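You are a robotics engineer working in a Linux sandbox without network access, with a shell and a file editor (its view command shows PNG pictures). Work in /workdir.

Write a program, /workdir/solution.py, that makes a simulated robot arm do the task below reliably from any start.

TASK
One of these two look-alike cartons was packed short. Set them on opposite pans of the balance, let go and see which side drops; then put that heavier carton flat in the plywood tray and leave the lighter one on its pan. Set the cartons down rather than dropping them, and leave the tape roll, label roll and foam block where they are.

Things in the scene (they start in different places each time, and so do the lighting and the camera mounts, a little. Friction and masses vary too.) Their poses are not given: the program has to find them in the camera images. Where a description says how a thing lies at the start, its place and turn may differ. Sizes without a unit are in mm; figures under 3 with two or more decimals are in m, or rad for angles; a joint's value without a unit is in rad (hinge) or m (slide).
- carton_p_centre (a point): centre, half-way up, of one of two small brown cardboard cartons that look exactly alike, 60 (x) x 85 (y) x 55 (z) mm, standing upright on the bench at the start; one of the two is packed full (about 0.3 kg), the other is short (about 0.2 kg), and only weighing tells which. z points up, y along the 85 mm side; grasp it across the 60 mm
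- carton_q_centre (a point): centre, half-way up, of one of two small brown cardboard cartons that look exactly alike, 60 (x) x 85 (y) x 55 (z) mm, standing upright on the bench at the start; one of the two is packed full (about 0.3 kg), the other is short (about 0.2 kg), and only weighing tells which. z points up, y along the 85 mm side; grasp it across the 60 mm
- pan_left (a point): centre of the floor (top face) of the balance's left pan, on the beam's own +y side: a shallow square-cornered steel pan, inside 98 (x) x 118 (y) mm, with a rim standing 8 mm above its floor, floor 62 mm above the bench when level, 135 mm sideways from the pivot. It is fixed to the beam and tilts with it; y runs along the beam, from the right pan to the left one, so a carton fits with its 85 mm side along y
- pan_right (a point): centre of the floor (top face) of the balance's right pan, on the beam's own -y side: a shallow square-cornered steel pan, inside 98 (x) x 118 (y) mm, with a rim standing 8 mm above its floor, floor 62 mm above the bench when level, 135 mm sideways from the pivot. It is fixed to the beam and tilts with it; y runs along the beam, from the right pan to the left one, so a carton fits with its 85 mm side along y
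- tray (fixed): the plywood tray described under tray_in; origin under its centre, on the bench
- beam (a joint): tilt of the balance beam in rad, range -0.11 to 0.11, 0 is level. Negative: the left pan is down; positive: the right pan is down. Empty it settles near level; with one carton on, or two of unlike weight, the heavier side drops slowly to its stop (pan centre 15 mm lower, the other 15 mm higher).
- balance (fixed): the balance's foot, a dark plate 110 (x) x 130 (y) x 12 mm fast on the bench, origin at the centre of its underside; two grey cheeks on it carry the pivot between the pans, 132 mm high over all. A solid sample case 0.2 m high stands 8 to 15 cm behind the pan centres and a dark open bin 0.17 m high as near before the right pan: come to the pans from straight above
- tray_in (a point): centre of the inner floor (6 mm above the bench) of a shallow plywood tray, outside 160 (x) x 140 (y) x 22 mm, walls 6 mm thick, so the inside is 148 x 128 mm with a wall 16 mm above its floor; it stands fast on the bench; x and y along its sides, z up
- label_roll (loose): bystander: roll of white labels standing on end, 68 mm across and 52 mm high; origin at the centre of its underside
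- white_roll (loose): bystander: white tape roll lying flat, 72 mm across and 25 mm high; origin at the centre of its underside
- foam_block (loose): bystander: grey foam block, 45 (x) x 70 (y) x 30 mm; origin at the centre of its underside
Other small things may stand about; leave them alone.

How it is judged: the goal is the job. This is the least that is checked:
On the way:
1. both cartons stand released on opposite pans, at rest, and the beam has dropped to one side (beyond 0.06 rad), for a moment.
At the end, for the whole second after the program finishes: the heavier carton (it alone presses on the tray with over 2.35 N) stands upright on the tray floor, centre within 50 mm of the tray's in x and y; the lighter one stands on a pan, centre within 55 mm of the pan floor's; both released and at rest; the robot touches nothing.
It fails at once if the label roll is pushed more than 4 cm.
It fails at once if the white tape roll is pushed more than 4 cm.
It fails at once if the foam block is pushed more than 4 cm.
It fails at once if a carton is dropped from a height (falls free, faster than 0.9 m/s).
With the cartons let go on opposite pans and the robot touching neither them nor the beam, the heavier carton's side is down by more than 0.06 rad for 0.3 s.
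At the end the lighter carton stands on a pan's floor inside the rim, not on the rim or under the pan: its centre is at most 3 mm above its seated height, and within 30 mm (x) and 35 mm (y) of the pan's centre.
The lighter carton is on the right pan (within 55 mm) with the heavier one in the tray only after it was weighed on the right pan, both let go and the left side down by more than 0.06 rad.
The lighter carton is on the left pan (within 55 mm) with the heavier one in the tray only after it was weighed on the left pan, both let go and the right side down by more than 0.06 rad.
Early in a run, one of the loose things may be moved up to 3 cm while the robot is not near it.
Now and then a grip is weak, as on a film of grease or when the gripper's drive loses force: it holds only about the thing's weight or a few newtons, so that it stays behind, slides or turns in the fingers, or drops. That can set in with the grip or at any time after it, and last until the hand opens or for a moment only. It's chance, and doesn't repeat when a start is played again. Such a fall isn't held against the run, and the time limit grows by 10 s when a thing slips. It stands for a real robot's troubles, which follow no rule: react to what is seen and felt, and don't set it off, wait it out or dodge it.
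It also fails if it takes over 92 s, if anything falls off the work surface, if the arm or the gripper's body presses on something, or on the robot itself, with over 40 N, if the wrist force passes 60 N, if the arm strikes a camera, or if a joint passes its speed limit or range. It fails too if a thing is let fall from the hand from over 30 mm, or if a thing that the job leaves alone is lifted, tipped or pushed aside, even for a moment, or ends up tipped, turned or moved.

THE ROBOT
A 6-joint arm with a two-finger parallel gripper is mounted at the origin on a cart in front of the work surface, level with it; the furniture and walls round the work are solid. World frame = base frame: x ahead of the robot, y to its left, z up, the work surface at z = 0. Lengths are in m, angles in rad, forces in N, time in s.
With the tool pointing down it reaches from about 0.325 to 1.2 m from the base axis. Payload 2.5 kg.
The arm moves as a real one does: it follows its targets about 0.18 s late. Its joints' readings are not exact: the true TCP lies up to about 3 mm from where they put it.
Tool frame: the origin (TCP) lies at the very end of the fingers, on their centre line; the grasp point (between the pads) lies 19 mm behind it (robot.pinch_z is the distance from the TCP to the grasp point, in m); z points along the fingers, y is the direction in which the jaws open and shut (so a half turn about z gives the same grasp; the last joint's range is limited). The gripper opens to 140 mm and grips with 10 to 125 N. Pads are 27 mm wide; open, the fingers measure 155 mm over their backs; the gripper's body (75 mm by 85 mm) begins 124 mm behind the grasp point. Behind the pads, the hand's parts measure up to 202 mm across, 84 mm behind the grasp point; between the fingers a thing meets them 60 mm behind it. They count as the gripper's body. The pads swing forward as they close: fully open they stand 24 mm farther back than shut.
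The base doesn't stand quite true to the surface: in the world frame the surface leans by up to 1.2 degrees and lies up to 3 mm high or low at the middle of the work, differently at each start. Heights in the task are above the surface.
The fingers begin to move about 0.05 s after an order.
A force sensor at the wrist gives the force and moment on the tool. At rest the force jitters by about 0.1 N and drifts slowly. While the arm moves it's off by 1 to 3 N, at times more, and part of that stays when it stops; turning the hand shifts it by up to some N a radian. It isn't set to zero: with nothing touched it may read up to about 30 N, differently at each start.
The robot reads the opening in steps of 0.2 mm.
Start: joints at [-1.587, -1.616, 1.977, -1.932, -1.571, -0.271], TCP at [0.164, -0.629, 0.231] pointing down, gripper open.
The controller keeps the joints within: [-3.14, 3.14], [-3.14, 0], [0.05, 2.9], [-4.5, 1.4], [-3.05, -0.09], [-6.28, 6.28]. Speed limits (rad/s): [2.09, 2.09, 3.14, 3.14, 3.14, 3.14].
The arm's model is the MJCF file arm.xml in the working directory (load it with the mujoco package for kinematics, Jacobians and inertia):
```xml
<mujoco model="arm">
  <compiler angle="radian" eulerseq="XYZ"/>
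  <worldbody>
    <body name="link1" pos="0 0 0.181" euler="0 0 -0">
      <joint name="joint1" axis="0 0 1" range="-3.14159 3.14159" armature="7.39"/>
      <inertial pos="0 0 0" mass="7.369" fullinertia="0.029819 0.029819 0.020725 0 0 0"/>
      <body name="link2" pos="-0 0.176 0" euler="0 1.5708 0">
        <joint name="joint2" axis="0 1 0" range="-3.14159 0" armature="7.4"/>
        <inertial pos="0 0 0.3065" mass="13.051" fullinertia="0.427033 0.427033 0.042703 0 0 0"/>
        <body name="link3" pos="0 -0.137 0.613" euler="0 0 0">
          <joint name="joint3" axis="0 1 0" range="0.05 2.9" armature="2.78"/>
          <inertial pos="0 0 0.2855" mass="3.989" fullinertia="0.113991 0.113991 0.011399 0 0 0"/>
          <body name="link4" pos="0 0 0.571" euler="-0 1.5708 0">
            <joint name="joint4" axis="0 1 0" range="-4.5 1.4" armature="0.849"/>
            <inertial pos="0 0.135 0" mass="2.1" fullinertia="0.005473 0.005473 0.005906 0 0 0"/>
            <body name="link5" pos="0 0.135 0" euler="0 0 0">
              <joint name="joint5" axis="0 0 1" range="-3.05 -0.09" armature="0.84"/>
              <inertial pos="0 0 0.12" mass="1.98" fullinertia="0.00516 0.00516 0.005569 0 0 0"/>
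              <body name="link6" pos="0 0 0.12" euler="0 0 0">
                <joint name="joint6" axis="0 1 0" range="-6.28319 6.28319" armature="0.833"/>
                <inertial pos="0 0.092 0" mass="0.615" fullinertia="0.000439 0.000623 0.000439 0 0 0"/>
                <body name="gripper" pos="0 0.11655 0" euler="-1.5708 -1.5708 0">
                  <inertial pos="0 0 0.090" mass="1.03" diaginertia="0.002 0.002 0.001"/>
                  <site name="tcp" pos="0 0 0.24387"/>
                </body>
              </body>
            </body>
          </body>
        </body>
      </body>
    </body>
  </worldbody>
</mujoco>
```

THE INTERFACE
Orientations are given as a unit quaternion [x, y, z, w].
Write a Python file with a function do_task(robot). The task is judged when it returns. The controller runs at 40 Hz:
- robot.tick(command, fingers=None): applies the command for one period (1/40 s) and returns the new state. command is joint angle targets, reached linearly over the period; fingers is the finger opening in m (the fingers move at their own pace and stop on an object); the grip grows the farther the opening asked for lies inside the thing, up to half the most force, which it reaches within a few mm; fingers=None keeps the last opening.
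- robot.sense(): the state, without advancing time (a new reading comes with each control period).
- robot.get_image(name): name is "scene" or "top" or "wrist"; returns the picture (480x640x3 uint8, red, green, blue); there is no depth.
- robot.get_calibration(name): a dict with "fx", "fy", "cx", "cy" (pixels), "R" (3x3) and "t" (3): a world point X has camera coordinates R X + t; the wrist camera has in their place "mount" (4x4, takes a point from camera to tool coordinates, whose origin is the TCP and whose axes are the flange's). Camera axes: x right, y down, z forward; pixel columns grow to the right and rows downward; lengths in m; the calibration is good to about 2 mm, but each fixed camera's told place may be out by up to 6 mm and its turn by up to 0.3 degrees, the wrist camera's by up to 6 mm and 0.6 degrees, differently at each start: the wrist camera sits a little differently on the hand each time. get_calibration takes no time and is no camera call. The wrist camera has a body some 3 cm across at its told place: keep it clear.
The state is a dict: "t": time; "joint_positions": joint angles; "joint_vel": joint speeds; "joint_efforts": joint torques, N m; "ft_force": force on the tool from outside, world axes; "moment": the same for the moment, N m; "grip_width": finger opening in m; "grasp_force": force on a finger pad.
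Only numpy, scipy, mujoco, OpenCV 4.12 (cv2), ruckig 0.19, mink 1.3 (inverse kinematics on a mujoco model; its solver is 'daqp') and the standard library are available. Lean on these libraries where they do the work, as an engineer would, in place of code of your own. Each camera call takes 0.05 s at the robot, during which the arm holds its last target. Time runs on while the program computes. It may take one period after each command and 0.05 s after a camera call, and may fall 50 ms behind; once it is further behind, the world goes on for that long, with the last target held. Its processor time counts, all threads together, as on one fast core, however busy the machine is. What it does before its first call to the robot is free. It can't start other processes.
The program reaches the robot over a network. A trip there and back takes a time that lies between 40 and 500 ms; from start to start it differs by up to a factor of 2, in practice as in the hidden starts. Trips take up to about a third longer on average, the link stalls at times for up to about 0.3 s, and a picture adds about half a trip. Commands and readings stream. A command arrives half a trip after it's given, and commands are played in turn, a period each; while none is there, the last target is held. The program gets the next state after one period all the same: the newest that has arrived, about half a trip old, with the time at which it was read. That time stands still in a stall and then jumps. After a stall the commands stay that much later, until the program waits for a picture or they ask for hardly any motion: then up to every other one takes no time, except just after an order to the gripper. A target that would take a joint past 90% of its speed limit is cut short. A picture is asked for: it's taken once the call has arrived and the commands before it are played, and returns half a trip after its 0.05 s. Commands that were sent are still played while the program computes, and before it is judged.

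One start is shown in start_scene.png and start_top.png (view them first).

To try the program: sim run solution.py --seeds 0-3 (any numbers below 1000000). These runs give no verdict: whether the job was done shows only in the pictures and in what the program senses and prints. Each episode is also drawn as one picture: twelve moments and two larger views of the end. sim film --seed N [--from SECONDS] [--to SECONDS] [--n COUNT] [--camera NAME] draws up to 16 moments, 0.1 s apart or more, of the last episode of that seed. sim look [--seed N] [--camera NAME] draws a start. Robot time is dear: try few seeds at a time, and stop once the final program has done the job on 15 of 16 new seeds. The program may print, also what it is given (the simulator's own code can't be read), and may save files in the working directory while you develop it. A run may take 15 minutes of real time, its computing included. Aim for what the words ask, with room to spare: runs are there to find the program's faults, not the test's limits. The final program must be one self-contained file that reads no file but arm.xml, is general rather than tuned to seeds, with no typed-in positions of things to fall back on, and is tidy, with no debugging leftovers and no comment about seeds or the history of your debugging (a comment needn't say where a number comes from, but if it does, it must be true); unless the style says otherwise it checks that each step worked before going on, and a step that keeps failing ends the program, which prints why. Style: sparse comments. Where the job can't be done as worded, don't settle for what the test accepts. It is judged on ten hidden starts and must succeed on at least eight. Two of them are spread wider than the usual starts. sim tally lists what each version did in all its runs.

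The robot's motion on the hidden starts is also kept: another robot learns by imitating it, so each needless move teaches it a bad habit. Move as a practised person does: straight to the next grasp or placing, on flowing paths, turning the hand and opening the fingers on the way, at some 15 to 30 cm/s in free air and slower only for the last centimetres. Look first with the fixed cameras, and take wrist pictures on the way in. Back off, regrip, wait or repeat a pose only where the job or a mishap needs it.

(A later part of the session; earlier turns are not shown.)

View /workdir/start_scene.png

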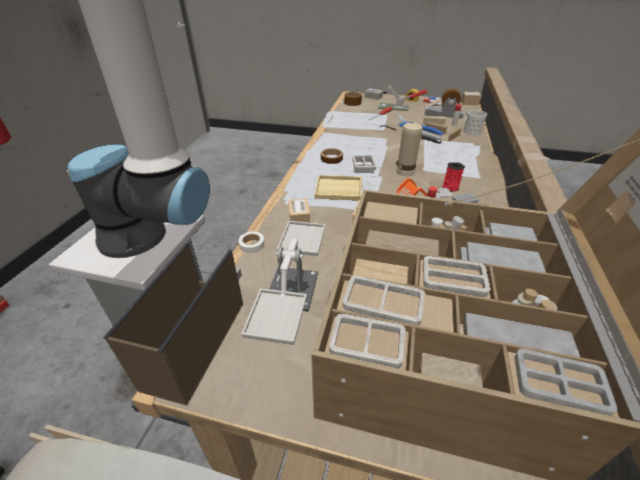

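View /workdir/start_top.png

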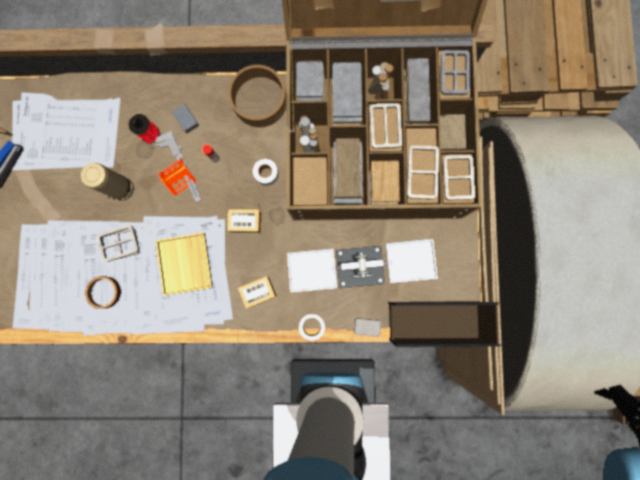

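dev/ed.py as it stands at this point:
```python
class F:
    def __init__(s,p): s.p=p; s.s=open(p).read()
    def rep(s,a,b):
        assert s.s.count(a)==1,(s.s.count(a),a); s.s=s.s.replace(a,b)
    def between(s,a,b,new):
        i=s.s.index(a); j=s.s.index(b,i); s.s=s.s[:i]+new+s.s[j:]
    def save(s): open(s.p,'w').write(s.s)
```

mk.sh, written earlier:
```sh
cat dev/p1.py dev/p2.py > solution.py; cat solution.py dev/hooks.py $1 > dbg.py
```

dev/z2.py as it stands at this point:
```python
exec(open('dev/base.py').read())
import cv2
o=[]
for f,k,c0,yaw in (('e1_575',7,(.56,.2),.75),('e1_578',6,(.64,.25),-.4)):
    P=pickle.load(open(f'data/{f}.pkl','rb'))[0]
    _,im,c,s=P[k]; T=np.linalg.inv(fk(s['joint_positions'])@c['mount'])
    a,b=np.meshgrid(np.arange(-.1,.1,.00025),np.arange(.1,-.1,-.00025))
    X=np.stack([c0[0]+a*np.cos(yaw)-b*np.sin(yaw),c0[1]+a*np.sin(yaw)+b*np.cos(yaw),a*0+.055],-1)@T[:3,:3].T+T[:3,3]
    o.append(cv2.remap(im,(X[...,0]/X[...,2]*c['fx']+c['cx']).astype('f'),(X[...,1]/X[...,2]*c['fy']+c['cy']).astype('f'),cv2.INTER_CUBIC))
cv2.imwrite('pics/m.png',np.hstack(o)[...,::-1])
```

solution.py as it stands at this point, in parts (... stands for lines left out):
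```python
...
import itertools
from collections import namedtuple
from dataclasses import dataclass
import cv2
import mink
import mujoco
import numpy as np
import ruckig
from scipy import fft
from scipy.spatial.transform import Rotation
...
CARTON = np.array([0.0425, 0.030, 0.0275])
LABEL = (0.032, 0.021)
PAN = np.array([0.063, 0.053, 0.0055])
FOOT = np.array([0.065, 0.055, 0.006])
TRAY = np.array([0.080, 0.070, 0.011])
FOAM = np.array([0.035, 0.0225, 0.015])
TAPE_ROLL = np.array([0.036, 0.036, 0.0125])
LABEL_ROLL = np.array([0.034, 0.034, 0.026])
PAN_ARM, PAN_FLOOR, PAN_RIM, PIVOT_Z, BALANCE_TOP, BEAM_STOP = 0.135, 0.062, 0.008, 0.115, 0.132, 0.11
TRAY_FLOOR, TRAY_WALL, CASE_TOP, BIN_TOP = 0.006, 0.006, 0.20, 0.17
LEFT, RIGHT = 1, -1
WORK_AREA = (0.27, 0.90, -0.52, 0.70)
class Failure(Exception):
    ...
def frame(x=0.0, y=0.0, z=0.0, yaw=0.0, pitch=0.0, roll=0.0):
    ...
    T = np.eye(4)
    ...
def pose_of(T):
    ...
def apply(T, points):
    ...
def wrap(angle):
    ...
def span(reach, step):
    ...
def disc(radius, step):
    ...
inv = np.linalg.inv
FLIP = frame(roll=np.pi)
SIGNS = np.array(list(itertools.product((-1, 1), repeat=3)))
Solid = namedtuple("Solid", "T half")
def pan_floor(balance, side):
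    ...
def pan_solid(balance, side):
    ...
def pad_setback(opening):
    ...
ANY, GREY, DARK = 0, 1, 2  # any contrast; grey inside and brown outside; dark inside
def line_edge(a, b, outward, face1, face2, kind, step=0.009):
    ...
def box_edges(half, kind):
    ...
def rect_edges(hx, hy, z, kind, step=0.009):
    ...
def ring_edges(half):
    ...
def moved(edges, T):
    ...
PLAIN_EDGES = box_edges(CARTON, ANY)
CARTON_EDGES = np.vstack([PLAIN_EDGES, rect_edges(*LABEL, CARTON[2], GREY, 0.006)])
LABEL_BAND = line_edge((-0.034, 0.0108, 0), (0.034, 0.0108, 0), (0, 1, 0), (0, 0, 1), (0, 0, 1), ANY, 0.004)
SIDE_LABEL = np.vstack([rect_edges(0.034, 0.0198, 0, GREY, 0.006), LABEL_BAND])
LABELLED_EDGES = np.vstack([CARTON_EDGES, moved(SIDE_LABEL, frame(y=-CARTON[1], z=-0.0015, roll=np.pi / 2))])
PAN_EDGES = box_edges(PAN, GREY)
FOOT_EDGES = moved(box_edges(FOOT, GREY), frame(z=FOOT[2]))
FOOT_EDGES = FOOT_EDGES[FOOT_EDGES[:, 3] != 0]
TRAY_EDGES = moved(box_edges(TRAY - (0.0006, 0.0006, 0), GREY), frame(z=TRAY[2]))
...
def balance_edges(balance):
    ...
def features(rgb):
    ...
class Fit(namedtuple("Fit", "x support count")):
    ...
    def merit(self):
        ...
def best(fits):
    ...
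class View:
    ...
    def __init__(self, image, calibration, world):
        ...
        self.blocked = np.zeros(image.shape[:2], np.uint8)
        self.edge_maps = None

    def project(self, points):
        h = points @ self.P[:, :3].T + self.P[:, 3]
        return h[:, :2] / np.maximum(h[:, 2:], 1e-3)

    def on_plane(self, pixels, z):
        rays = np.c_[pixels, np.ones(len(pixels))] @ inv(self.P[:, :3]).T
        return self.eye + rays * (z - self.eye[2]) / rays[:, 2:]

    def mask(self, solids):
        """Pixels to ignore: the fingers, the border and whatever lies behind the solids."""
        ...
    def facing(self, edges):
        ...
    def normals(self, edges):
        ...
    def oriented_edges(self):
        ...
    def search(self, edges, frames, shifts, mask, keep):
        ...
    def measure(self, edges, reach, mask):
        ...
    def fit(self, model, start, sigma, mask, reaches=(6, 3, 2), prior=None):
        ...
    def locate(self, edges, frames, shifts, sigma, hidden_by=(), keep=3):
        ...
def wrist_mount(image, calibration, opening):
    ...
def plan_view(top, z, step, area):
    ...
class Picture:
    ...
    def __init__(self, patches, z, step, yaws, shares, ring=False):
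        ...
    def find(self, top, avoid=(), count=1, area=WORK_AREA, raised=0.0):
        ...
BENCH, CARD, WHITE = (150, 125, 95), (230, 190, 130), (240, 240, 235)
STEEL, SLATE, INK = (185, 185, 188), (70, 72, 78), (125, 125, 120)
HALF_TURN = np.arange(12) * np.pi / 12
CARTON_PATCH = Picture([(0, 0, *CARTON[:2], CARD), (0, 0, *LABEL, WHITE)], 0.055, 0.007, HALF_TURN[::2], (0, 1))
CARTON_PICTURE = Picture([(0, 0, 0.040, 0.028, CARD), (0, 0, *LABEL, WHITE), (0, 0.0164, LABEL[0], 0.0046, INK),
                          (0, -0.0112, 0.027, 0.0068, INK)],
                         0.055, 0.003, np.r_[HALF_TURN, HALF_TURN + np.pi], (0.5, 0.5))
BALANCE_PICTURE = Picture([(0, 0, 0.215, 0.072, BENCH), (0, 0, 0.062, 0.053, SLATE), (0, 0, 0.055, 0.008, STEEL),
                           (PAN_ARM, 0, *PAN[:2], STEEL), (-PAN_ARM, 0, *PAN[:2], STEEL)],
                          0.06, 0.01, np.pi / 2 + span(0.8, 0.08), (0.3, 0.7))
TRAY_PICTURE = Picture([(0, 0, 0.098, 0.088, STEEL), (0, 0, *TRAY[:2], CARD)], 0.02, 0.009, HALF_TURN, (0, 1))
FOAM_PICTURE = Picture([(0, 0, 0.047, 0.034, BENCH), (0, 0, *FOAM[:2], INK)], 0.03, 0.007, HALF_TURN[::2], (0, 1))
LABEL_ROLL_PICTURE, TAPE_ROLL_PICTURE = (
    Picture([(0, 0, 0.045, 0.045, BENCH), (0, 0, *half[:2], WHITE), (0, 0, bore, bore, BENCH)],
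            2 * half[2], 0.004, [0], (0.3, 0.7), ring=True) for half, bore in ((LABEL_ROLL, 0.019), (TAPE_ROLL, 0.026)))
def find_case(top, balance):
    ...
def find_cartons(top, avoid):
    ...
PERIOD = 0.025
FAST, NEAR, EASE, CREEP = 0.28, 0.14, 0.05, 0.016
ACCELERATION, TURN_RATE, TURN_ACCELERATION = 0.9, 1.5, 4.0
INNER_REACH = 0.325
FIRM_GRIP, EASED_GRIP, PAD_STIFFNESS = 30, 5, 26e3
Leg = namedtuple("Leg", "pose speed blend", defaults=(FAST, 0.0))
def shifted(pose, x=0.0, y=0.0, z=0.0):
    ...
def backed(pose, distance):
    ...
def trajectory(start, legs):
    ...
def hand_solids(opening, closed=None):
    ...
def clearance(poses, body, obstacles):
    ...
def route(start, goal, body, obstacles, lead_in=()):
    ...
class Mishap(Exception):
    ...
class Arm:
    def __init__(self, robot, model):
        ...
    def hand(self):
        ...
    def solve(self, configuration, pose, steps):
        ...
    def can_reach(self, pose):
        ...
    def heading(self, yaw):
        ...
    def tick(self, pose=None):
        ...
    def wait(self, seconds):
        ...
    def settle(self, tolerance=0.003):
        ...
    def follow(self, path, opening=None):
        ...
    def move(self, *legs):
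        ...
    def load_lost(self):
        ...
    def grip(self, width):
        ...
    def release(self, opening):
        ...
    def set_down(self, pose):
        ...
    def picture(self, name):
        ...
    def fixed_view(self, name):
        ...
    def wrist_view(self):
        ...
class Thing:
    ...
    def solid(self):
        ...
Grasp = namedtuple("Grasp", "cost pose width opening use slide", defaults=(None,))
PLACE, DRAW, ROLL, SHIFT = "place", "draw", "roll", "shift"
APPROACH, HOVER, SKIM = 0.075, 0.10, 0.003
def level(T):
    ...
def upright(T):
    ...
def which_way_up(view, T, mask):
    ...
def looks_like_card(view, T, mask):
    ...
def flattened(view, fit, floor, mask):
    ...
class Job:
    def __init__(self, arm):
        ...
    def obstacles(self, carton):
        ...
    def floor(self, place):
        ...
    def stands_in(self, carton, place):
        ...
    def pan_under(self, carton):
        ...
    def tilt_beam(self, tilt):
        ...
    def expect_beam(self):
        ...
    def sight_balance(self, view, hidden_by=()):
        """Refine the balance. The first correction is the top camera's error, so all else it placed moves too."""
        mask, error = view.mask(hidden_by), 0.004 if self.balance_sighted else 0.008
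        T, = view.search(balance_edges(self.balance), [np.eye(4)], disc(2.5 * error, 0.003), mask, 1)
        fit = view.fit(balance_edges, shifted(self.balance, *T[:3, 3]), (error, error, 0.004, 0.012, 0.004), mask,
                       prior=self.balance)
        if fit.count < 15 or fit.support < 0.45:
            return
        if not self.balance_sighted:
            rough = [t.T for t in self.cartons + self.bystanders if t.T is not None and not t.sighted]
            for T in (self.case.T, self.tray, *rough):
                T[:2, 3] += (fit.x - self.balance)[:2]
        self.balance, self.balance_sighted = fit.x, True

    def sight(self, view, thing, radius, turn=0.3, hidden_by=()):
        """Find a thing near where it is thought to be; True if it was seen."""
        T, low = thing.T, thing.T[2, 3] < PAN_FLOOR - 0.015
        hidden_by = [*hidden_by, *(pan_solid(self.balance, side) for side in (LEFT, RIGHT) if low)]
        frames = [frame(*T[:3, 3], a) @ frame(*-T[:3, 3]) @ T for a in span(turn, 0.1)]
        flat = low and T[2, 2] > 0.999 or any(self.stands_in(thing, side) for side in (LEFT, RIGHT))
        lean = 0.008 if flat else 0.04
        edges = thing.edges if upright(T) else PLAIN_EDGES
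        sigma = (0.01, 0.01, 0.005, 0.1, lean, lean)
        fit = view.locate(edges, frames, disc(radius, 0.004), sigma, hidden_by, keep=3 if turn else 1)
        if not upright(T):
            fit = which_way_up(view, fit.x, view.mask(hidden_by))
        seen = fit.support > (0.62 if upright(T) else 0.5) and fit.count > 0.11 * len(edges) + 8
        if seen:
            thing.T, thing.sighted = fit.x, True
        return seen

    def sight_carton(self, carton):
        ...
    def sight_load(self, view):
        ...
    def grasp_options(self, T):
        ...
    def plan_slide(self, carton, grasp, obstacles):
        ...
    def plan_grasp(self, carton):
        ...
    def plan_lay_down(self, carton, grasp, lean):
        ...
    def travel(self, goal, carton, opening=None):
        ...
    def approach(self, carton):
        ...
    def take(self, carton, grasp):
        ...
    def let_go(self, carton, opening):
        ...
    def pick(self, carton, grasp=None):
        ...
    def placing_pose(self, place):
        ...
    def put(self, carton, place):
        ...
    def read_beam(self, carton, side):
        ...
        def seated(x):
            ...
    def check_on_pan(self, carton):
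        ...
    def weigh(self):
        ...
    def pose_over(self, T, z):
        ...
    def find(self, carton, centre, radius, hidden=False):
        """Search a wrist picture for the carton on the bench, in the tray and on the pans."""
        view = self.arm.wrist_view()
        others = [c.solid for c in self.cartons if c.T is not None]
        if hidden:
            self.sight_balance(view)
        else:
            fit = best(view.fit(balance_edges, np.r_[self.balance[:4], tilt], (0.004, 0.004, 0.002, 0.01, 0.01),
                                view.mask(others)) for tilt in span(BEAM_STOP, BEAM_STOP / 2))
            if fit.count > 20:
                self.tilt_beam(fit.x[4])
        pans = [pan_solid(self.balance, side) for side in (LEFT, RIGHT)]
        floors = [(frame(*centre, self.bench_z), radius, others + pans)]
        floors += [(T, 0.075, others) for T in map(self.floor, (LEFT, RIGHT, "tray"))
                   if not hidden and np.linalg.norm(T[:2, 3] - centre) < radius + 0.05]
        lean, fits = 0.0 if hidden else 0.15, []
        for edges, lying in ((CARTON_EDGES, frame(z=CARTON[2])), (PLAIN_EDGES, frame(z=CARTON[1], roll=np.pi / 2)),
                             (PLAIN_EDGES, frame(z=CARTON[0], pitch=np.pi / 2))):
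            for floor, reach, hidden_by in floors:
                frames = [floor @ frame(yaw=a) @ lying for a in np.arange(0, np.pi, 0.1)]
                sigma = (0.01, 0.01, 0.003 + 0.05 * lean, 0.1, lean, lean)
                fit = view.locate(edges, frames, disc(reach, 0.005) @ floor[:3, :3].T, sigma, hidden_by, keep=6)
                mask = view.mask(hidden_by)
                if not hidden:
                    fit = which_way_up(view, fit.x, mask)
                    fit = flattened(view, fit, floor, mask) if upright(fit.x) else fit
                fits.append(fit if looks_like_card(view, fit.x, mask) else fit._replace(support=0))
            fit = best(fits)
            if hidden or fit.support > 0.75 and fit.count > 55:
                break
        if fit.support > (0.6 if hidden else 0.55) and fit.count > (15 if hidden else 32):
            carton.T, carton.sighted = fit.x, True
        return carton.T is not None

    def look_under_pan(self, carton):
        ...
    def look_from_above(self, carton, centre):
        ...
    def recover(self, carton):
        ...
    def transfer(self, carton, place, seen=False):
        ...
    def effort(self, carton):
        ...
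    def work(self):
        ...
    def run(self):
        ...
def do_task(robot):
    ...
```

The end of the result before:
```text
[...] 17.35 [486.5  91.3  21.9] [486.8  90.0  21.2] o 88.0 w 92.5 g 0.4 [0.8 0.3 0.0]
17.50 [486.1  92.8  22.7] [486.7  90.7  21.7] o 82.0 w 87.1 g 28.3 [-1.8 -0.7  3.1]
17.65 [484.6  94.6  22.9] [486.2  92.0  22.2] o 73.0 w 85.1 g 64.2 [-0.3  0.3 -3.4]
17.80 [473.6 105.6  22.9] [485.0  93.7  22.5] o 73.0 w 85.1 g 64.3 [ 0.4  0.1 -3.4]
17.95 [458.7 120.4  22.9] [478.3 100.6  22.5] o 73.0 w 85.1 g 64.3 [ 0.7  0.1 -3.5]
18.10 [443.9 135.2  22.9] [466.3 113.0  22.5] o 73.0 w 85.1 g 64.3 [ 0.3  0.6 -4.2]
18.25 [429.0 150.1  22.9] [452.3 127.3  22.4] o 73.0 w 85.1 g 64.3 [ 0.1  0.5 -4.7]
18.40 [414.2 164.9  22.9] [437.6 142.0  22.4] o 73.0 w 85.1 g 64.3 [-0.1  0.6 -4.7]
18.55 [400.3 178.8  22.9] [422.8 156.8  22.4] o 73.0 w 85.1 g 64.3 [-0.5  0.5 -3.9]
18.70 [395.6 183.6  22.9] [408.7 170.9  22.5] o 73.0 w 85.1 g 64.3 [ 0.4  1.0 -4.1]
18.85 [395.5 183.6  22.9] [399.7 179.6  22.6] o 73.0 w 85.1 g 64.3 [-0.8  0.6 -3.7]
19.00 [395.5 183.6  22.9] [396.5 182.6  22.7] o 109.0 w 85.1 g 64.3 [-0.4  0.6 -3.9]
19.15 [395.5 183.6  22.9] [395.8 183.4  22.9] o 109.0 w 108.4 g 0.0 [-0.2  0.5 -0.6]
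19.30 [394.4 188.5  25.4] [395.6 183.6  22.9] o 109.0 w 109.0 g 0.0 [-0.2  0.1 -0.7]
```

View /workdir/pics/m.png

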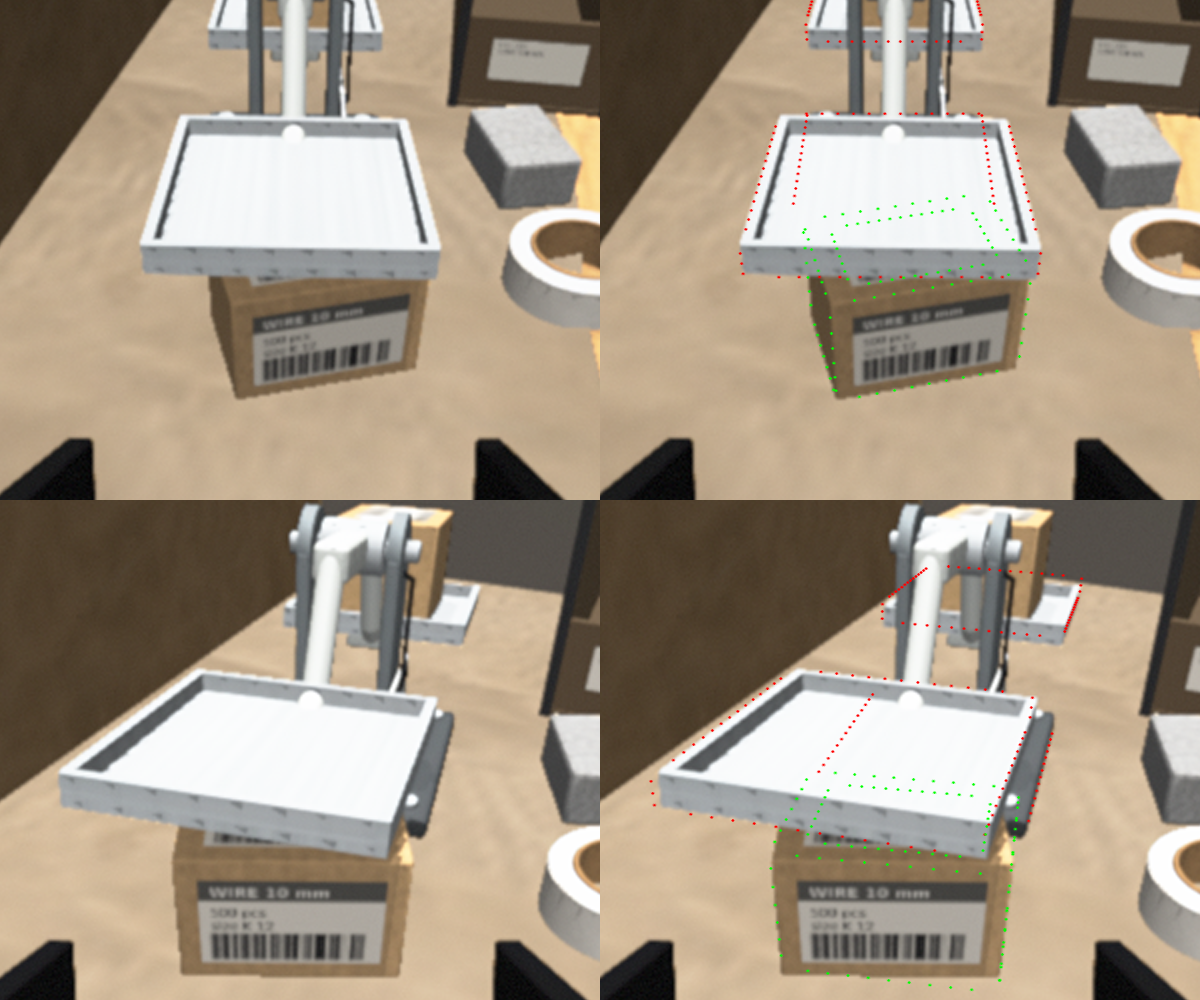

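```bash
cd /workdir; cp data/r_043069.pkl data/hid324.pkl; cat > dev/t10.py <<'EOF'
__name__='x'
exec(open('solution.py').read())
import pickle,time
np.set_printoptions(precision=4,suppress=True)
P,L=pickle.load(open('data/hid324.pkl','rb'))
bal=np.array([0.5216,-0.0514,0.001,1.717,0.11]); pans=[pan_solid(bal,s) for s in (1,-1)]
T=frame(0.49,0.0955,0.0293,0.4018)
for k in (4,5):
    im,c,w,t,fits=P[k]; v=View(im,c,w); m=v.mask(pans)
    sig=(0.01,0.01,0.005,0.1,.008,.008)
    for name,E in (('carton',CARTON_EDGES),('lab',LABELLED_EDGES)):
        for a in (0,np.pi):
            T0=T@frame(yaw=a)
            f=v.fit(lambda x:moved(E,T0@frame(*x)),np.zeros(6),sig,m); print(k,name,a,'local',pose_of(T0@frame(*f.x)),round(f.support,2),int(f.count))
            for keep in (3,6):
                f=v.locate(E,[T0@frame(yaw=b) for b in span(.3,.1)],disc(.048,.004),sig,pans,keep); print('    search',keep,pose_of(f.x),round(f.support,2),int(f.count))
EOF
python dev/t10.py
```

```text
4 carton 0 local [0.4905 0.0932 0.0269 0.4011 0.0008] 0.83 34
    search 3 [0.4904 0.0935 0.0272 0.4014 0.0007] 0.82 33
    search 6 [0.4904 0.0935 0.0272 0.4014 0.0007] 0.82 33
4 carton 3.141592653589793 local [ 0.4905  0.0932  0.0269 -2.7405 -0.0008] 0.83 34
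    search 3 [ 0.4904  0.0935  0.0272 -2.7402 -0.0007] 0.82 33
    search 6 [ 0.4904  0.0935  0.0272 -2.7402 -0.0007] 0.82 33
4 lab 0 local [0.4905 0.0932 0.0269 0.4011 0.0008] 0.83 34
    search 3 [0.4904 0.0935 0.0272 0.4014 0.0007] 0.82 33
    search 6 [0.4904 0.0935 0.0272 0.4014 0.0007] 0.82 33
4 lab 3.141592653589793 local [ 0.4903  0.0936  0.0273 -2.7452 -0.0018] 0.89 83
    search 3 [ 0.4901  0.0941  0.0278 -2.7451 -0.0016] 0.89 83
    search 6 [ 0.4901  0.0941  0.0278 -2.7451 -0.0016] 0.89 83
5 carton 0 local [0.4899 0.0927 0.0302 0.3772 0.0007] 0.9 27
    search 3 [0.4859 0.0936 0.0296 0.2309 0.0002] 0.65 33
    search 6 [0.4859 0.0936 0.0296 0.2309 0.0002] 0.65 33
5 carton 3.141592653589793 local [ 0.4899  0.0927  0.0302 -2.7644 -0.0007] 0.9 27
    search 3 [ 0.4859  0.0936  0.0296 -2.9107 -0.0002] 0.65 33
    search 6 [ 0.4859  0.0936  0.0296 -2.9107 -0.0002] 0.65 33
5 lab 0 local [0.4899 0.0927 0.0302 0.3772 0.0007] 0.9 27
    search 3 [0.4859 0.0936 0.0296 0.2309 0.0002] 0.65 33
    search 6 [0.4859 0.0936 0.0296 0.2309 0.0002] 0.65 33
5 lab 3.141592653589793 local [ 0.49    0.0926  0.03   -2.7555 -0.0007] 0.92 78
    search 3 [ 0.49    0.0926  0.03   -2.7555 -0.0007] 0.92 78
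    search 6 [ 0.49    0.0926  0.03   -2.7555 -0.0007] 0.92 78
```

```bash
cd /workdir/dev; python - <<'EOF'
from ed import F
f=F('p2.py')
f.rep('''        sigma = (0.01, 0.01, 0.005, 0.1, lean, lean)
        fit = view.locate(edges, frames, disc(radius, 0.004), sigma, hidden_by, keep=3 if turn else 1)
''','''        sigma, enough = (0.01, 0.01, 0.005, 0.1, lean, lean), 0.11 * len(edges) + 8
        if edges is CARTON_EDGES and abs(self.arm.pose[4]) > 0.3:
            # Seen aslant, the label on one side may show better than the top.
            edges, frames = LABELLED_EDGES, frames + [F @ frame(yaw=np.pi) for F in frames]
        fit = best([view.locate(edges, frames, disc(radius, 0.004), sigma, hidden_by, keep=3 if turn else 1),
                    view.locate(edges, [T], np.zeros((1, 3)), sigma, hidden_by, keep=1)])
''')
f.rep("fit.count > 0.11 * len(edges) + 8","fit.count > enough")
f.rep('''        for edges, lying in ((CARTON_EDGES, frame(z=CARTON[2])), (PLAIN_EDGES, frame(z=CARTON[1], roll=np.pi / 2)),
''','''        standing, turns = (LABELLED_EDGES, 2 * np.pi) if hidden else (CARTON_EDGES, np.pi)
        for edges, lying in ((standing, frame(z=CARTON[2])), (PLAIN_EDGES, frame(z=CARTON[1], roll=np.pi / 2)),
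''')
f.rep("for a in np.arange(0, np.pi, 0.1)]","for a in np.arange(0, turns, 0.1)]")
f.rep("fit.count < 15 or fit.support < 0.45","fit.count < 15 or fit.support < (0.38 if fit.count > 45 else 0.45)")
f.save()
EOF
cd ..; sh dev/mk.sh; sim run dbg.py --seeds 324,30,41,65 > o.txt; grep -E "^seed.*(ran|stop)|peaks|Mishap|Done|Stopped|plan_grasp|False|dips|Error|line|end |find|sight |grip " o.txt
```

```text
seed 324: ran (37.46 s, 0.45 s of it while the program computed)
  peaks (forces smoothed over 0.04 s; joint_speed as a share of its limit): {'wrist_N': 23.45, 'joint_speed': 0.62}
    0.23-0.23 plan_grasp cost 0.91 [ 0.573   0.1981  0.0188 -1.0472  0.    ] open 0.084 slide [0. 0. 0.] place
    0.23-0.23 plan_grasp cost 0.91 [ 0.573   0.1981  0.0188 -1.0472  0.    ] open 0.084 slide [0. 0. 0.] place
    4.62-4.62 sight True [0.5793 0.1557 0.0302 2.2257 0.0002] z[ 0. -0.  1.] (0.63 42)
    4.62-4.62 plan_grasp cost 2.33 [ 0.5976  0.1319  0.0215 -0.9159 -0.0002] open 0.072 slide [0.0113 0.0113 0.    ] place
    6.16-6.53 grip True 0.0587 42
    9.69-11.24 set_down dz 1.1 mm grip 5
    14.12-14.45 find True [ 0.4898  0.0954  0.029  -2.7461  0.    ] up [0. 0. 1.]
    14.45-14.45 plan_grasp cost 14.86 [ 0.4877  0.1005  0.0202 -1.1753  1.1   ] open 0.109 slide [0.1109 0.064  0.    ] draw
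    15.69-15.69 sight True [ 0.4903  0.0918  0.0294 -2.7516 -0.0007] z[-0.  0.  1.] (0.91 82)
    15.69-15.69 sight True [0.3634 0.0293 0.0111 0.     0.0013] z[-0. -0.  1.] (0.91 82)
    15.69-15.69 plan_grasp cost 14.76 [ 0.492   0.0876  0.0206 -1.1808  1.101 ] open 0.109 slide [-0.0373  0.1391  0.    ] draw
    17.15-17.60 grip True 0.0843 31
    22.12-22.12 sight True [ 0.4537  0.2352  0.0301 -2.7374 -0.0019] z[-0.  0.  1.] (0.81 70)
    23.40-23.88 grip True 0.0587 42
    25.98-27.46 set_down dz -0.2 mm grip 5
    30.47-30.94 grip True 0.0585 41
    33.70-34.75 set_down dz 7.3 mm grip 8
    36.01-36.01 sight True [ 0.488   0.4188  0.0397 -1.4523 -0.0017] z[-0. -0.  1.] (0.78 67)
    Done: the heavier carton is in the tray, the lighter on the right pan
    force dips [(31.34, 36)]
    force peaks [(34.8, 28)]
    end 36.13 /workdir/data/r_043069.pkl
seed 30: ran (37.35 s, 0.42 s of it while the program computed)
  peaks (forces smoothed over 0.04 s; joint_speed as a share of its limit): {'wrist_N': 15.89, 'joint_speed': 0.51}
    4.83-4.83 sight True [ 0.6246  0.2544  0.0248  2.7546 -0.0011] z[-0.  0.  1.] (0.51 44)
    6.16-6.61 grip True 0.0587 38
    9.75-11.32 set_down dz -0.4 mm grip 5
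    14.07-14.39 find True [0.4999 0.1659 0.0241 2.3655 0.    ] up [0. 0. 1.]
    14.39-14.39 plan_grasp cost 13.46 [ 0.5044  0.1706  0.0138 -2.3469  0.85  ] open 0.109 slide [0.1005 0.0269 0.    ] draw
    16.07-16.07 sight True [ 0.4968  0.1663  0.0239  2.3523 -0.0008] z[0. 0. 1.] (0.91 97)
    16.07-16.07 plan_grasp cost 13.36 [ 0.5014  0.1709  0.0136 -2.36    0.8531] open 0.109 slide [0.1005 0.0269 0.    ] draw
    17.38-17.86 grip True 0.0832 51
    22.21-22.21 sight True [ 0.5994  0.1958  0.0248  2.3493 -0.0031] z[0. 0. 1.] (0.83 72)
    23.51-23.96 grip True 0.0587 38
    25.95-27.43 set_down dz -0.5 mm grip 5
    30.36-30.81 grip True 0.0587 36
    33.23-34.70 set_down dz 0.3 mm grip 8
    35.92-35.92 sight True [ 0.4755  0.4031  0.0297  1.6911 -0.002 ] z[0. 0. 1.] (0.92 79)
    Done: the heavier carton is in the tray, the lighter on the right pan
    force dips []
    force peaks [(34.8, 17)]
    end 36.03 /workdir/data/r_343578.pkl
seed 41: ran (32.91 s, 0.26 s of it while the program computed)
  peaks (forces smoothed over 0.04 s; joint_speed as a share of its limit): {'wrist_N': 18.79, 'joint_speed': 0.7}
    4.70-4.70 sight True [ 0.4248  0.2467  0.0239 -3.06    0.0017] z[0. 0. 1.] (0.90 78)
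    6.00-6.47 grip True 0.0587 42
    9.84-11.22 set_down dz 4.3 mm grip 5
    14.04-14.49 find True [0.6001 0.1941 0.0235 2.9469 0.    ] up [0. 0. 1.]
    14.49-14.49 plan_grasp cost 3.26 [ 0.6295  0.1883  0.0259 -0.1947  0.    ] open 0.084 slide [0.0207 0.0773 0.    ] place
    16.71-16.71 sight True [0.5989 0.1961 0.0238 2.935  0.0018] z[0. 0. 1.] (0.91 52)
    16.71-16.71 plan_grasp cost 2.97 [ 0.6283  0.19    0.026  -0.2066 -0.0018] open 0.084 slide [0.0186 0.0695 0.    ] place
    18.07-18.57 grip True 0.0585 37
    21.36-22.51 set_down dz 6.7 mm grip 3
    25.65-26.12 grip True 0.0587 41
    28.71-30.18 set_down dz -0.2 mm grip 6
    31.45-31.45 sight True [ 0.4899  0.446   0.028   1.3389 -0.0004] z[-0.  0.  1.] (0.94 81)
    Done: the heavier carton is in the tray, the lighter on the right pan
    force dips [(7.38, 46), (27.77, 33)]
    force peaks [(11.3, 16), (30.2, 21)]
    end 31.58 /workdir/data/r_024419.pkl
seed 65: ran (43.22 s, 0.51 s of it while the program computed)
  peaks (forces smoothed over 0.04 s; joint_speed as a share of its limit): {'wrist_N': 9.67, 'joint_speed': 0.51}
    4.54-4.54 sight True [ 0.372   0.2351  0.0263  0.878  -0.0004] z[0. 0. 1.] (0.58 50)
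    5.87-6.34 grip True 0.0585 43
    9.89-11.44 set_down dz 0.3 mm grip 5
    14.22-14.55 find True [0.4974 0.0989 0.0265 0.0963 0.    ] up [0. 0. 1.]
    14.55-14.55 plan_grasp cost 13.17 [ 0.499   0.0825  0.0177 -1.4745  1.1   ] open 0.109 slide [0.085  0.0228 0.    ] draw
    15.82-15.82 sight True [0.4981 0.0982 0.0269 0.0934 0.0002] z[-0.  0.  1.] (0.87 44)
    15.82-15.82 sight True [ 0.3779  0.03    0.0131 -0.     -0.0002] z[0. 0. 1.] (0.87 44)
    15.82-15.82 plan_grasp cost 13.16 [ 0.4997  0.0818  0.0181 -1.4774  1.1002] open 0.109 slide [0.085  0.0228 0.    ] draw
    17.21-17.66 grip True 0.0843 36
    22.29-22.29 sight True [0.5812 0.1275 0.0263 0.0962 0.0006] z[-0.  0.  1.] (0.93 80)
    23.57-24.07 grip True 0.0585 43
    26.62-28.09 set_down dz -0.6 mm grip 5
    31.10-31.57 grip True 0.0585 40
    32.45 travel raised Mishap('the carton slipped out of the fingers')
    Mishap: the carton slipped out of the fingers
    33.45-33.66 find True [ 0.4797  0.0738  0.0762  1.715  -0.0589] up [-0.01  0.06  1.  ]
    34.46-34.46 sight True [ 0.4798  0.0731  0.0745  1.7143 -0.0591] z[-0.01  0.06  1.  ] (0.69 59)
    34.46-34.46 sight True [ 0.3808  0.0316  0.0125 -0.     -0.0001] z[0. 0. 1.] (0.69 59)
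    35.73-36.21 grip True 0.0587 41
    39.04-40.52 set_down dz -0.6 mm grip 5
    41.77-41.77 sight True [0.541  0.4357 0.0329 1.5567 0.0004] z[-0. -0.  1.] (0.95 82)
    Done: the heavier carton is in the tray, the lighter on the right pan
    force dips [(31.77, 47)]
    force peaks []
    end 41.89 /workdir/data/r_329196.pkl
```

```bash
cd /workdir; awk 'length>120{print NR": "length}' solution.py; grep -n "#" solution.py; sed -n '/def sight(self/,/return seen/p;/def find(self, carton/,/def look_from_above/p' solution.py; python - <<'EOF'
import ast,re
s=open('solution.py').read(); t=ast.parse(s)
names={n.name for n in ast.walk(t) if isinstance(n,(ast.FunctionDef,ast.ClassDef))}|{n.id for n in ast.walk(t) if isinstance(n,ast.Name)}
print([n for n in names if len(re.findall(r'\b%s\b'%n,s))<2 and n not in dir(__builtins__)])
EOF
md5sum solution.py; sim run solution.py --seeds 330-335 | grep -v drawn
```

```text
16:# Half sizes. A thing's own x runs along its longer side; the balance's x points to the left pan.
35:# ---------------------------------------------------------------- geometry
87:# ---------------------------------------------------------------- edge models
88:# One row per sample: point, tangent, outward direction, normals of the two faces, kind.
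90:ANY, GREY, DARK = 0, 1, 2  # any contrast; grey inside and brown outside; dark inside
138:TRAY_EDGES[:, 6:9] *= -1  # the tray is browner than what lies round it
146:# ---------------------------------------------------------------- vision
407:# ---------------------------------------------------------------- paths and clearance
408:# A hand pose is x, y, z, yaw, pitch of the TCP. The jaws open across the heading;
409:# at pitch 0 the fingers point down, and with positive pitch they point ahead.
506:# ---------------------------------------------------------------- the arm
654:# ---------------------------------------------------------------- the job
668:# use: what the grip is good for. PLACE: carrying upright; DRAW: only drawing into the open;
669:# ROLL: turning a fallen carton a quarter turn towards upright; SHIFT: taking it to where that can be done.
755:    # What is where
833:            # Seen aslant, the label on one side may show better than the top.
870:    # Planning
955:            # A top that faces left, away from the balance, can be reached for the next roll.
963:    # Moves
1002:            # The pan follows the carton up, so a slow start lets the other pan down gently.
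1125:    # Finding a carton that is hidden or has fallen
1188:    # The order of work
    def sight(self, view, thing, radius, turn=0.3, hidden_by=()):
        """Find a thing near where it is thought to be; True if it was seen."""
        T, low = thing.T, thing.T[2, 3] < PAN_FLOOR - 0.015
        hidden_by = [*hidden_by, *(pan_solid(self.balance, side) for side in (LEFT, RIGHT) if low)]
        frames = [frame(*T[:3, 3], a) @ frame(*-T[:3, 3]) @ T for a in span(turn, 0.1)]
        flat = low and T[2, 2] > 0.999 or any(self.stands_in(thing, side) for side in (LEFT, RIGHT))
        lean = 0.008 if flat else 0.04
        edges = thing.edges if upright(T) else PLAIN_EDGES
        sigma, enough = (0.01, 0.01, 0.005, 0.1, lean, lean), 0.11 * len(edges) + 8
        if edges is CARTON_EDGES and abs(self.arm.pose[4]) > 0.3:
            # Seen aslant, the label on one side may show better than the top.
            edges, frames = LABELLED_EDGES, frames + [F @ frame(yaw=np.pi) for F in frames]
        fit = best([view.locate(edges, frames, disc(radius, 0.004), sigma, hidden_by, keep=3 if turn else 1),
                    view.locate(edges, [T], np.zeros((1, 3)), sigma, hidden_by, keep=1)])
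        if not upright(T):
            fit = which_way_up(view, fit.x, view.mask(hidden_by))
        seen = fit.support > (0.62 if upright(T) else 0.5) and fit.count > enough
        if seen:
            thing.T, thing.sighted = fit.x, True
        return seen
    def find(self, carton, centre, radius, hidden=False):
        """Search a wrist picture for the carton on the bench, in the tray and on the pans."""
        view = self.arm.wrist_view()
        others = [c.solid for c in self.cartons if c.T is not None]
        if hidden:
            self.sight_balance(view)
        else:
            fit = best(view.fit(balance_edges, np.r_[self.balance[:4], tilt], (0.004, 0.004, 0.002, 0.01, 0.01),
                                view.mask(others)) for tilt in span(BEAM_STOP, BEAM_STOP / 2))
            if fit.count > 20:
                self.tilt_beam(fit.x[4])
        pans = [pan_solid(self.balance, side) for side in (LEFT, RIGHT)]
        floors = [(frame(*centre, self.bench_z), radius, others + pans)]
        floors += [(T, 0.075, others) for T in map(self.floor, (LEFT, RIGHT, "tray"))
                   if not hidden and np.linalg.norm(T[:2, 3] - centre) < radius + 0.05]
        lean, fits = 0.0 if hidden else 0.15, []
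        standing, turns = (LABELLED_EDGES, 2 * np.pi) if hidden else (CARTON_EDGES, np.pi)
        for edges, lying in ((standing, frame(z=CARTON[2])), (PLAIN_EDGES, frame(z=CARTON[1], roll=np.pi / 2)),
                             (PLAIN_EDGES, frame(z=CARTON[0], pitch=np.pi / 2))):
            for floor, reach, hidden_by in floors:
                frames = [floor @ frame(yaw=a) @ lying for a in np.arange(0, turns, 0.1)]
                sigma = (0.01, 0.01, 0.003 + 0.05 * lean, 0.1, lean, lean)
                fit = view.locate(edges, frames, disc(reach, 0.005) @ floor[:3, :3].T, sigma, hidden_by, keep=6)
                mask = view.mask(hidden_by)
                if not hidden:
                    fit = which_way_up(view, fit.x, mask)
                    fit = flattened(view, fit, floor, mask) if upright(fit.x) else fit
                fits.append(fit if looks_like_card(view, fit.x, mask) else fit._replace(support=0))
            fit = best(fits)
            if hidden or fit.support > 0.75 and fit.count > 55:
                break
        if fit.support > (0.6 if hidden else 0.55) and fit.count > (15 if hidden else 32):
            carton.T, carton.sighted = fit.x, True
        return carton.T is not None

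    def look_under_pan(self, carton):
        """A low, slanting look along the beam: a carton may stand under the left pan."""
        pan, heading = self.floor(LEFT), self.arm.heading(self.balance[3] + np.pi)
        self.travel(np.r_[(pan @ frame(x=0.16))[:2, 3], 0.085, heading, 0.95], carton, 0.1)
        return self.find(carton, pan[:2, 3], 0.12, hidden=True)

    def look_from_above(self, carton, centre):
['on_plane', 'do_task']
24b872d6fb6017461c68c8fa8bafbdb4  solution.py
seed 330: ran (32.16 s, 0.19 s of it while the program computed)
  peaks (forces smoothed over 0.04 s; joint_speed as a share of its limit): {'wrist_N': 10.67, 'joint_speed': 0.37}
  printed:
    Done: the heavier carton is in the tray, the lighter on the left pan
seed 331: ran (30.42 s, 0.11 s of it while the program computed)
  peaks (forces smoothed over 0.04 s; joint_speed as a share of its limit): {'wrist_N': 12.11, 'joint_speed': 0.39}
  printed:
    Done: the heavier carton is in the tray, the lighter on the right pan
seed 332: ran (35.51 s, 0.17 s of it while the program computed)
  peaks (forces smoothed over 0.04 s; joint_speed as a share of its limit): {'wrist_N': 11.89, 'joint_speed': 0.36}
  printed:
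    Done: the heavier carton is in the tray, the lighter on the left pan
seed 333: ran (29.13 s, 0.14 s of it while the program computed)
  peaks (forces smoothed over 0.04 s; joint_speed as a share of its limit): {'wrist_N': 7.94, 'joint_speed': 0.38}
  printed:
    Done: the heavier carton is in the tray, the lighter on the right pan
seed 334: ran (31.09 s, 0.12 s of it while the program computed)
  peaks (forces smoothed over 0.04 s; joint_speed as a share of its limit): {'wrist_N': 19.36, 'joint_speed': 0.37}
  printed:
    Done: the heavier carton is in the tray, the lighter on the right pan
seed 335: ran (40.13 s, 0.28 s of it while the program computed)
  peaks (forces smoothed over 0.04 s; joint_speed as a share of its limit): {'wrist_N': 19.64, 'joint_speed': 0.61}
  printed:
    Done: the heavier carton is in the tray, the lighter on the left pan
6 run
```

```bash
cd /workdir/dev; python - <<'EOF'
from ed import F
f=F('p1.py'); f.between('    def on_plane','    def mask',''); f.save()
EOF
cd ..; sh dev/mk.sh; md5sum solution.py; sim run solution.py --seeds 340-347 | grep -v printed
```

```text
02181882981640aa9179330f580570fb  solution.py
seed 340: ran (30.29 s, 0.11 s of it while the program computed)
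  peaks (forces smoothed over 0.04 s; joint_speed as a share of its limit): {'wrist_N': 21.78, 'joint_speed': 0.37}
    Done: the heavier carton is in the tray, the lighter on the right pan
seed 341: ran (30.59 s, 0.1 s of it while the program computed)
  peaks (forces smoothed over 0.04 s; joint_speed as a share of its limit): {'wrist_N': 9.82, 'joint_speed': 0.37}
    Done: the heavier carton is in the tray, the lighter on the right pan
seed 342: ran (36.41 s, 0.42 s of it while the program computed)
  peaks (forces smoothed over 0.04 s; joint_speed as a share of its limit): {'wrist_N': 11.92, 'joint_speed': 0.5}
    Done: the heavier carton is in the tray, the lighter on the right pan
seed 343: ran (32.13 s, 0.12 s of it while the program computed)
  peaks (forces smoothed over 0.04 s; joint_speed as a share of its limit): {'wrist_N': 14.21, 'joint_speed': 0.57}
    Done: the heavier carton is in the tray, the lighter on the left pan
seed 344: ran (30.69 s, 0.1 s of it while the program computed)
  peaks (forces smoothed over 0.04 s; joint_speed as a share of its limit): {'wrist_N': 20.82, 'joint_speed': 0.33}
    Done: the heavier carton is in the tray, the lighter on the right pan
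seed 345: ran (34.73 s, 0.17 s of it while the program computed)
  peaks (forces smoothed over 0.04 s; joint_speed as a share of its limit): {'wrist_N': 13.1, 'joint_speed': 0.4}
    Done: the heavier carton is in the tray, the lighter on the left pan
seed 346: ran (34.08 s, 0.13 s of it while the program computed)
  peaks (forces smoothed over 0.04 s; joint_speed as a share of its limit): {'wrist_N': 17.12, 'joint_speed': 0.34}
    Done: the heavier carton is in the tray, the lighter on the left pan
seed 347: ran (37.3 s, 0.44 s of it while the program computed)
  peaks (forces smoothed over 0.04 s; joint_speed as a share of its limit): {'wrist_N': 12.56, 'joint_speed': 0.77}
    Done: the heavier carton is in the tray, the lighter on the right pan
seed 340 drawn, picture: /workdir/pics/film_76_340.png
seed 341 drawn, picture: /workdir/pics/film_76_341.png
seed 342 drawn, picture: /workdir/pics/film_76_342.png
seed 343 drawn, picture: /workdir/pics/film_76_343.png
seed 344 drawn, picture: /workdir/pics/film_76_344.png
seed 345 drawn, picture: /workdir/pics/film_76_345.png
seed 346 drawn, picture: /workdir/pics/film_76_346.png
seed 347 drawn, picture: /workdir/pics/film_76_347.png
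8 run
```

```bash
cd /workdir; sim run solution.py --seeds 348-355 | grep -v printed; sim tally | tail -6; python - <<'EOF'
import cv2,glob,numpy as np,os
out=[]
for s in range(340,356):
    f=max(glob.glob(f'pics/film_*_{s}.png'),key=os.path.getmtime); im=cv2.imread(f)[675:]
    t=np.hstack([cv2.resize(im[100:350,170:430],(190,190)),im[170:360,800:1070]]); cv2.putText(t,str(s),(3,18),0,.6,(255,0,255),2); out.append(t)
cv2.imwrite('pics/m.png',np.vstack([np.hstack(out[i:i+4]) for i in range(0,16,4)]))
EOF
```

View /workdir/pics/m.png

```text
seed 348: ran (32.87 s, 0.26 s of it while the program computed)
  peaks (forces smoothed over 0.04 s; joint_speed as a share of its limit): {'wrist_N': 9.25, 'joint_speed': 0.34}
    Done: the heavier carton is in the tray, the lighter on the left pan
seed 349: ran (32.93 s, 0.38 s of it while the program computed)
  peaks (forces smoothed over 0.04 s; joint_speed as a share of its limit): {'wrist_N': 26.51, 'joint_speed': 0.39}
    Done: the heavier carton is in the tray, the lighter on the left pan
seed 350: ran (32.9 s, 0.28 s of it while the program computed)
  peaks (forces smoothed over 0.04 s; joint_speed as a share of its limit): {'wrist_N': 9.39, 'joint_speed': 0.57}
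    Done: the heavier carton is in the tray, the lighter on the left pan
seed 351: ran (30.32 s, 0.33 s of it while the program computed)
  peaks (forces smoothed over 0.04 s; joint_speed as a share of its limit): {'wrist_N': 17.57, 'joint_speed': 0.42}
    Done: the heavier carton is in the tray, the lighter on the right pan
seed 352: ran (30.33 s, 0.13 s of it while the program computed)
  peaks (forces smoothed over 0.04 s; joint_speed as a share of its limit): {'wrist_N': 15.67, 'joint_speed': 0.32}
    Done: the heavier carton is in the tray, the lighter on the right pan
seed 353: ran (33.93 s, 0.21 s of it while the program computed)
  peaks (forces smoothed over 0.04 s; joint_speed as a share of its limit): {'wrist_N': 11.71, 'joint_speed': 0.31}
    Done: the heavier carton is in the tray, the lighter on the left pan
seed 354: ran (29.97 s, 0.23 s of it while the program computed)
  peaks (forces smoothed over 0.04 s; joint_speed as a share of its limit): {'wrist_N': 16.79, 'joint_speed': 0.35}
    Done: the heavier carton is in the tray, the lighter on the right pan
seed 355: ran (34.5 s, 0.24 s of it while the program computed)
  peaks (forces smoothed over 0.04 s; joint_speed as a share of its limit): {'wrist_N': 14.32, 'joint_speed': 0.36}
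    Done: the heavier carton is in the tray, the lighter on the left pan
seed 348 drawn, picture: /workdir/pics/film_84_348.png
seed 349 drawn, picture: /workdir/pics/film_84_349.png
seed 350 drawn, picture: /workdir/pics/film_84_350.png
seed 351 drawn, picture: /workdir/pics/film_84_351.png
seed 352 drawn, picture: /workdir/pics/film_84_352.png
seed 353 drawn, picture: /workdir/pics/film_84_353.png
seed 354 drawn, picture: /workdir/pics/film_84_354.png
seed 355 drawn, picture: /workdir/pics/film_84_355.png
8 run
version 17, dbg_wall.py: 1 runs, on seeds 13; peak wrist force 16 N, highest fall 1 mm, largest shift of a thing to be left alone 0 mm
version 18, solution.py: 16 runs, on seeds 310-325; peak wrist force 20 N, highest fall 1 mm, largest shift of a thing to be left alone 0 mm
version 19, dbg.py: 1 runs, on seeds 324; peak wrist force 21 N, highest fall 1 mm, largest shift of a thing to be left alone 0 mm
version 20, dbg.py: 4 runs, on seeds 30,41,65,324; peak wrist force 23 N, highest fall 1 mm, largest shift of a thing to be left alone 0 mm
version 21, solution.py: 6 runs, on seeds 330-335; peak wrist force 20 N, highest fall 1 mm, largest shift of a thing to be left alone 0 mm
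version 22, solution.py as it stands: 16 runs, on seeds 340-355; peak wrist force 26 N, highest fall 2 mm, largest shift of a thing to be left alone 0 mm
```

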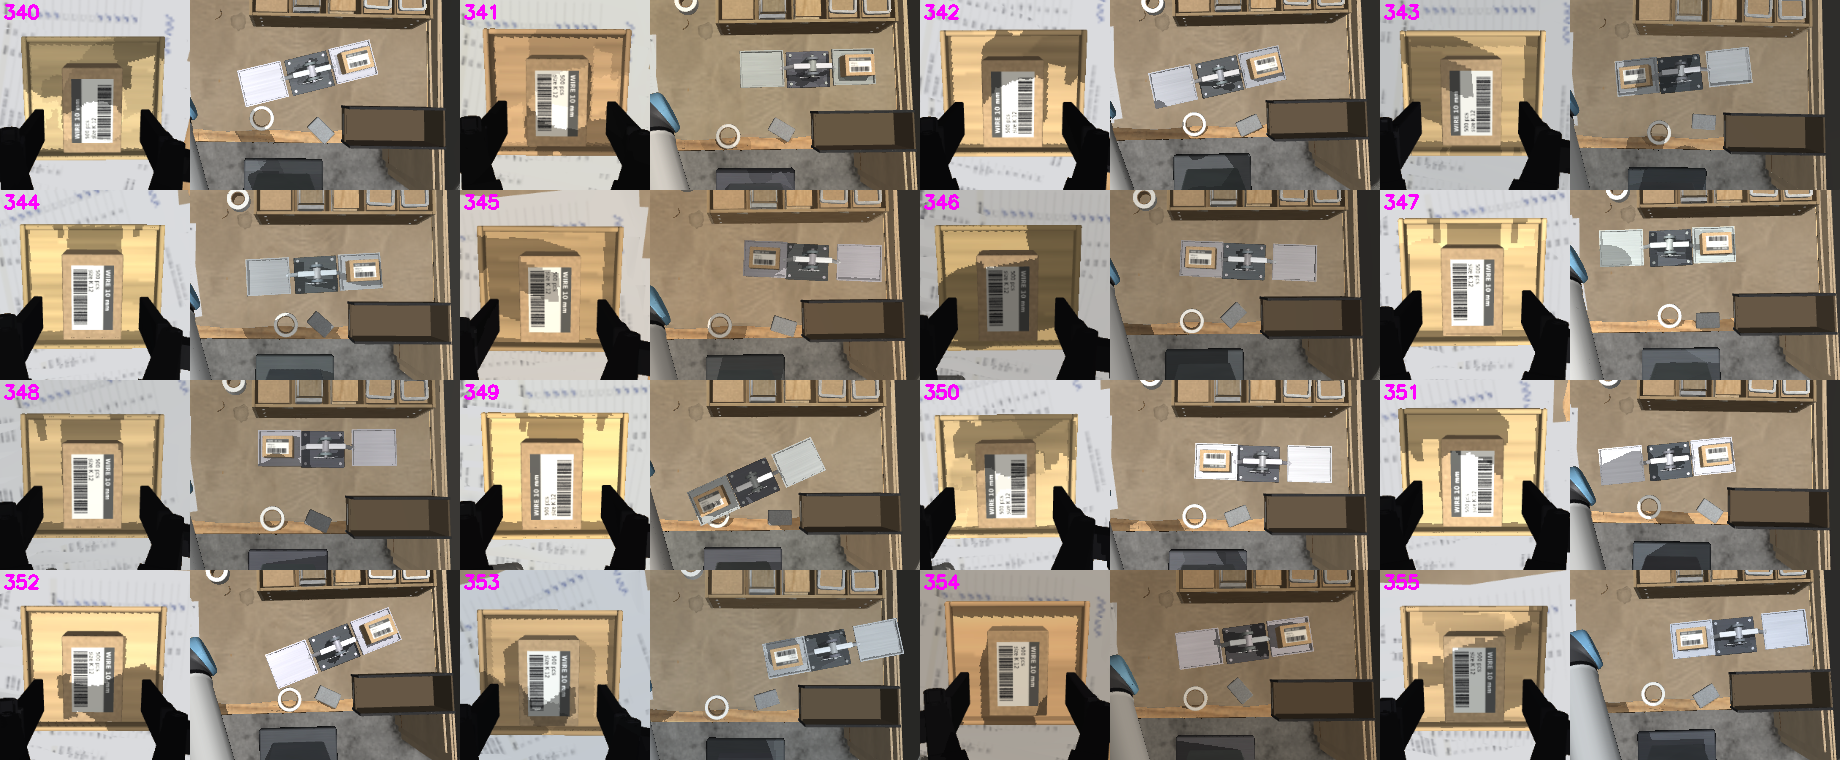

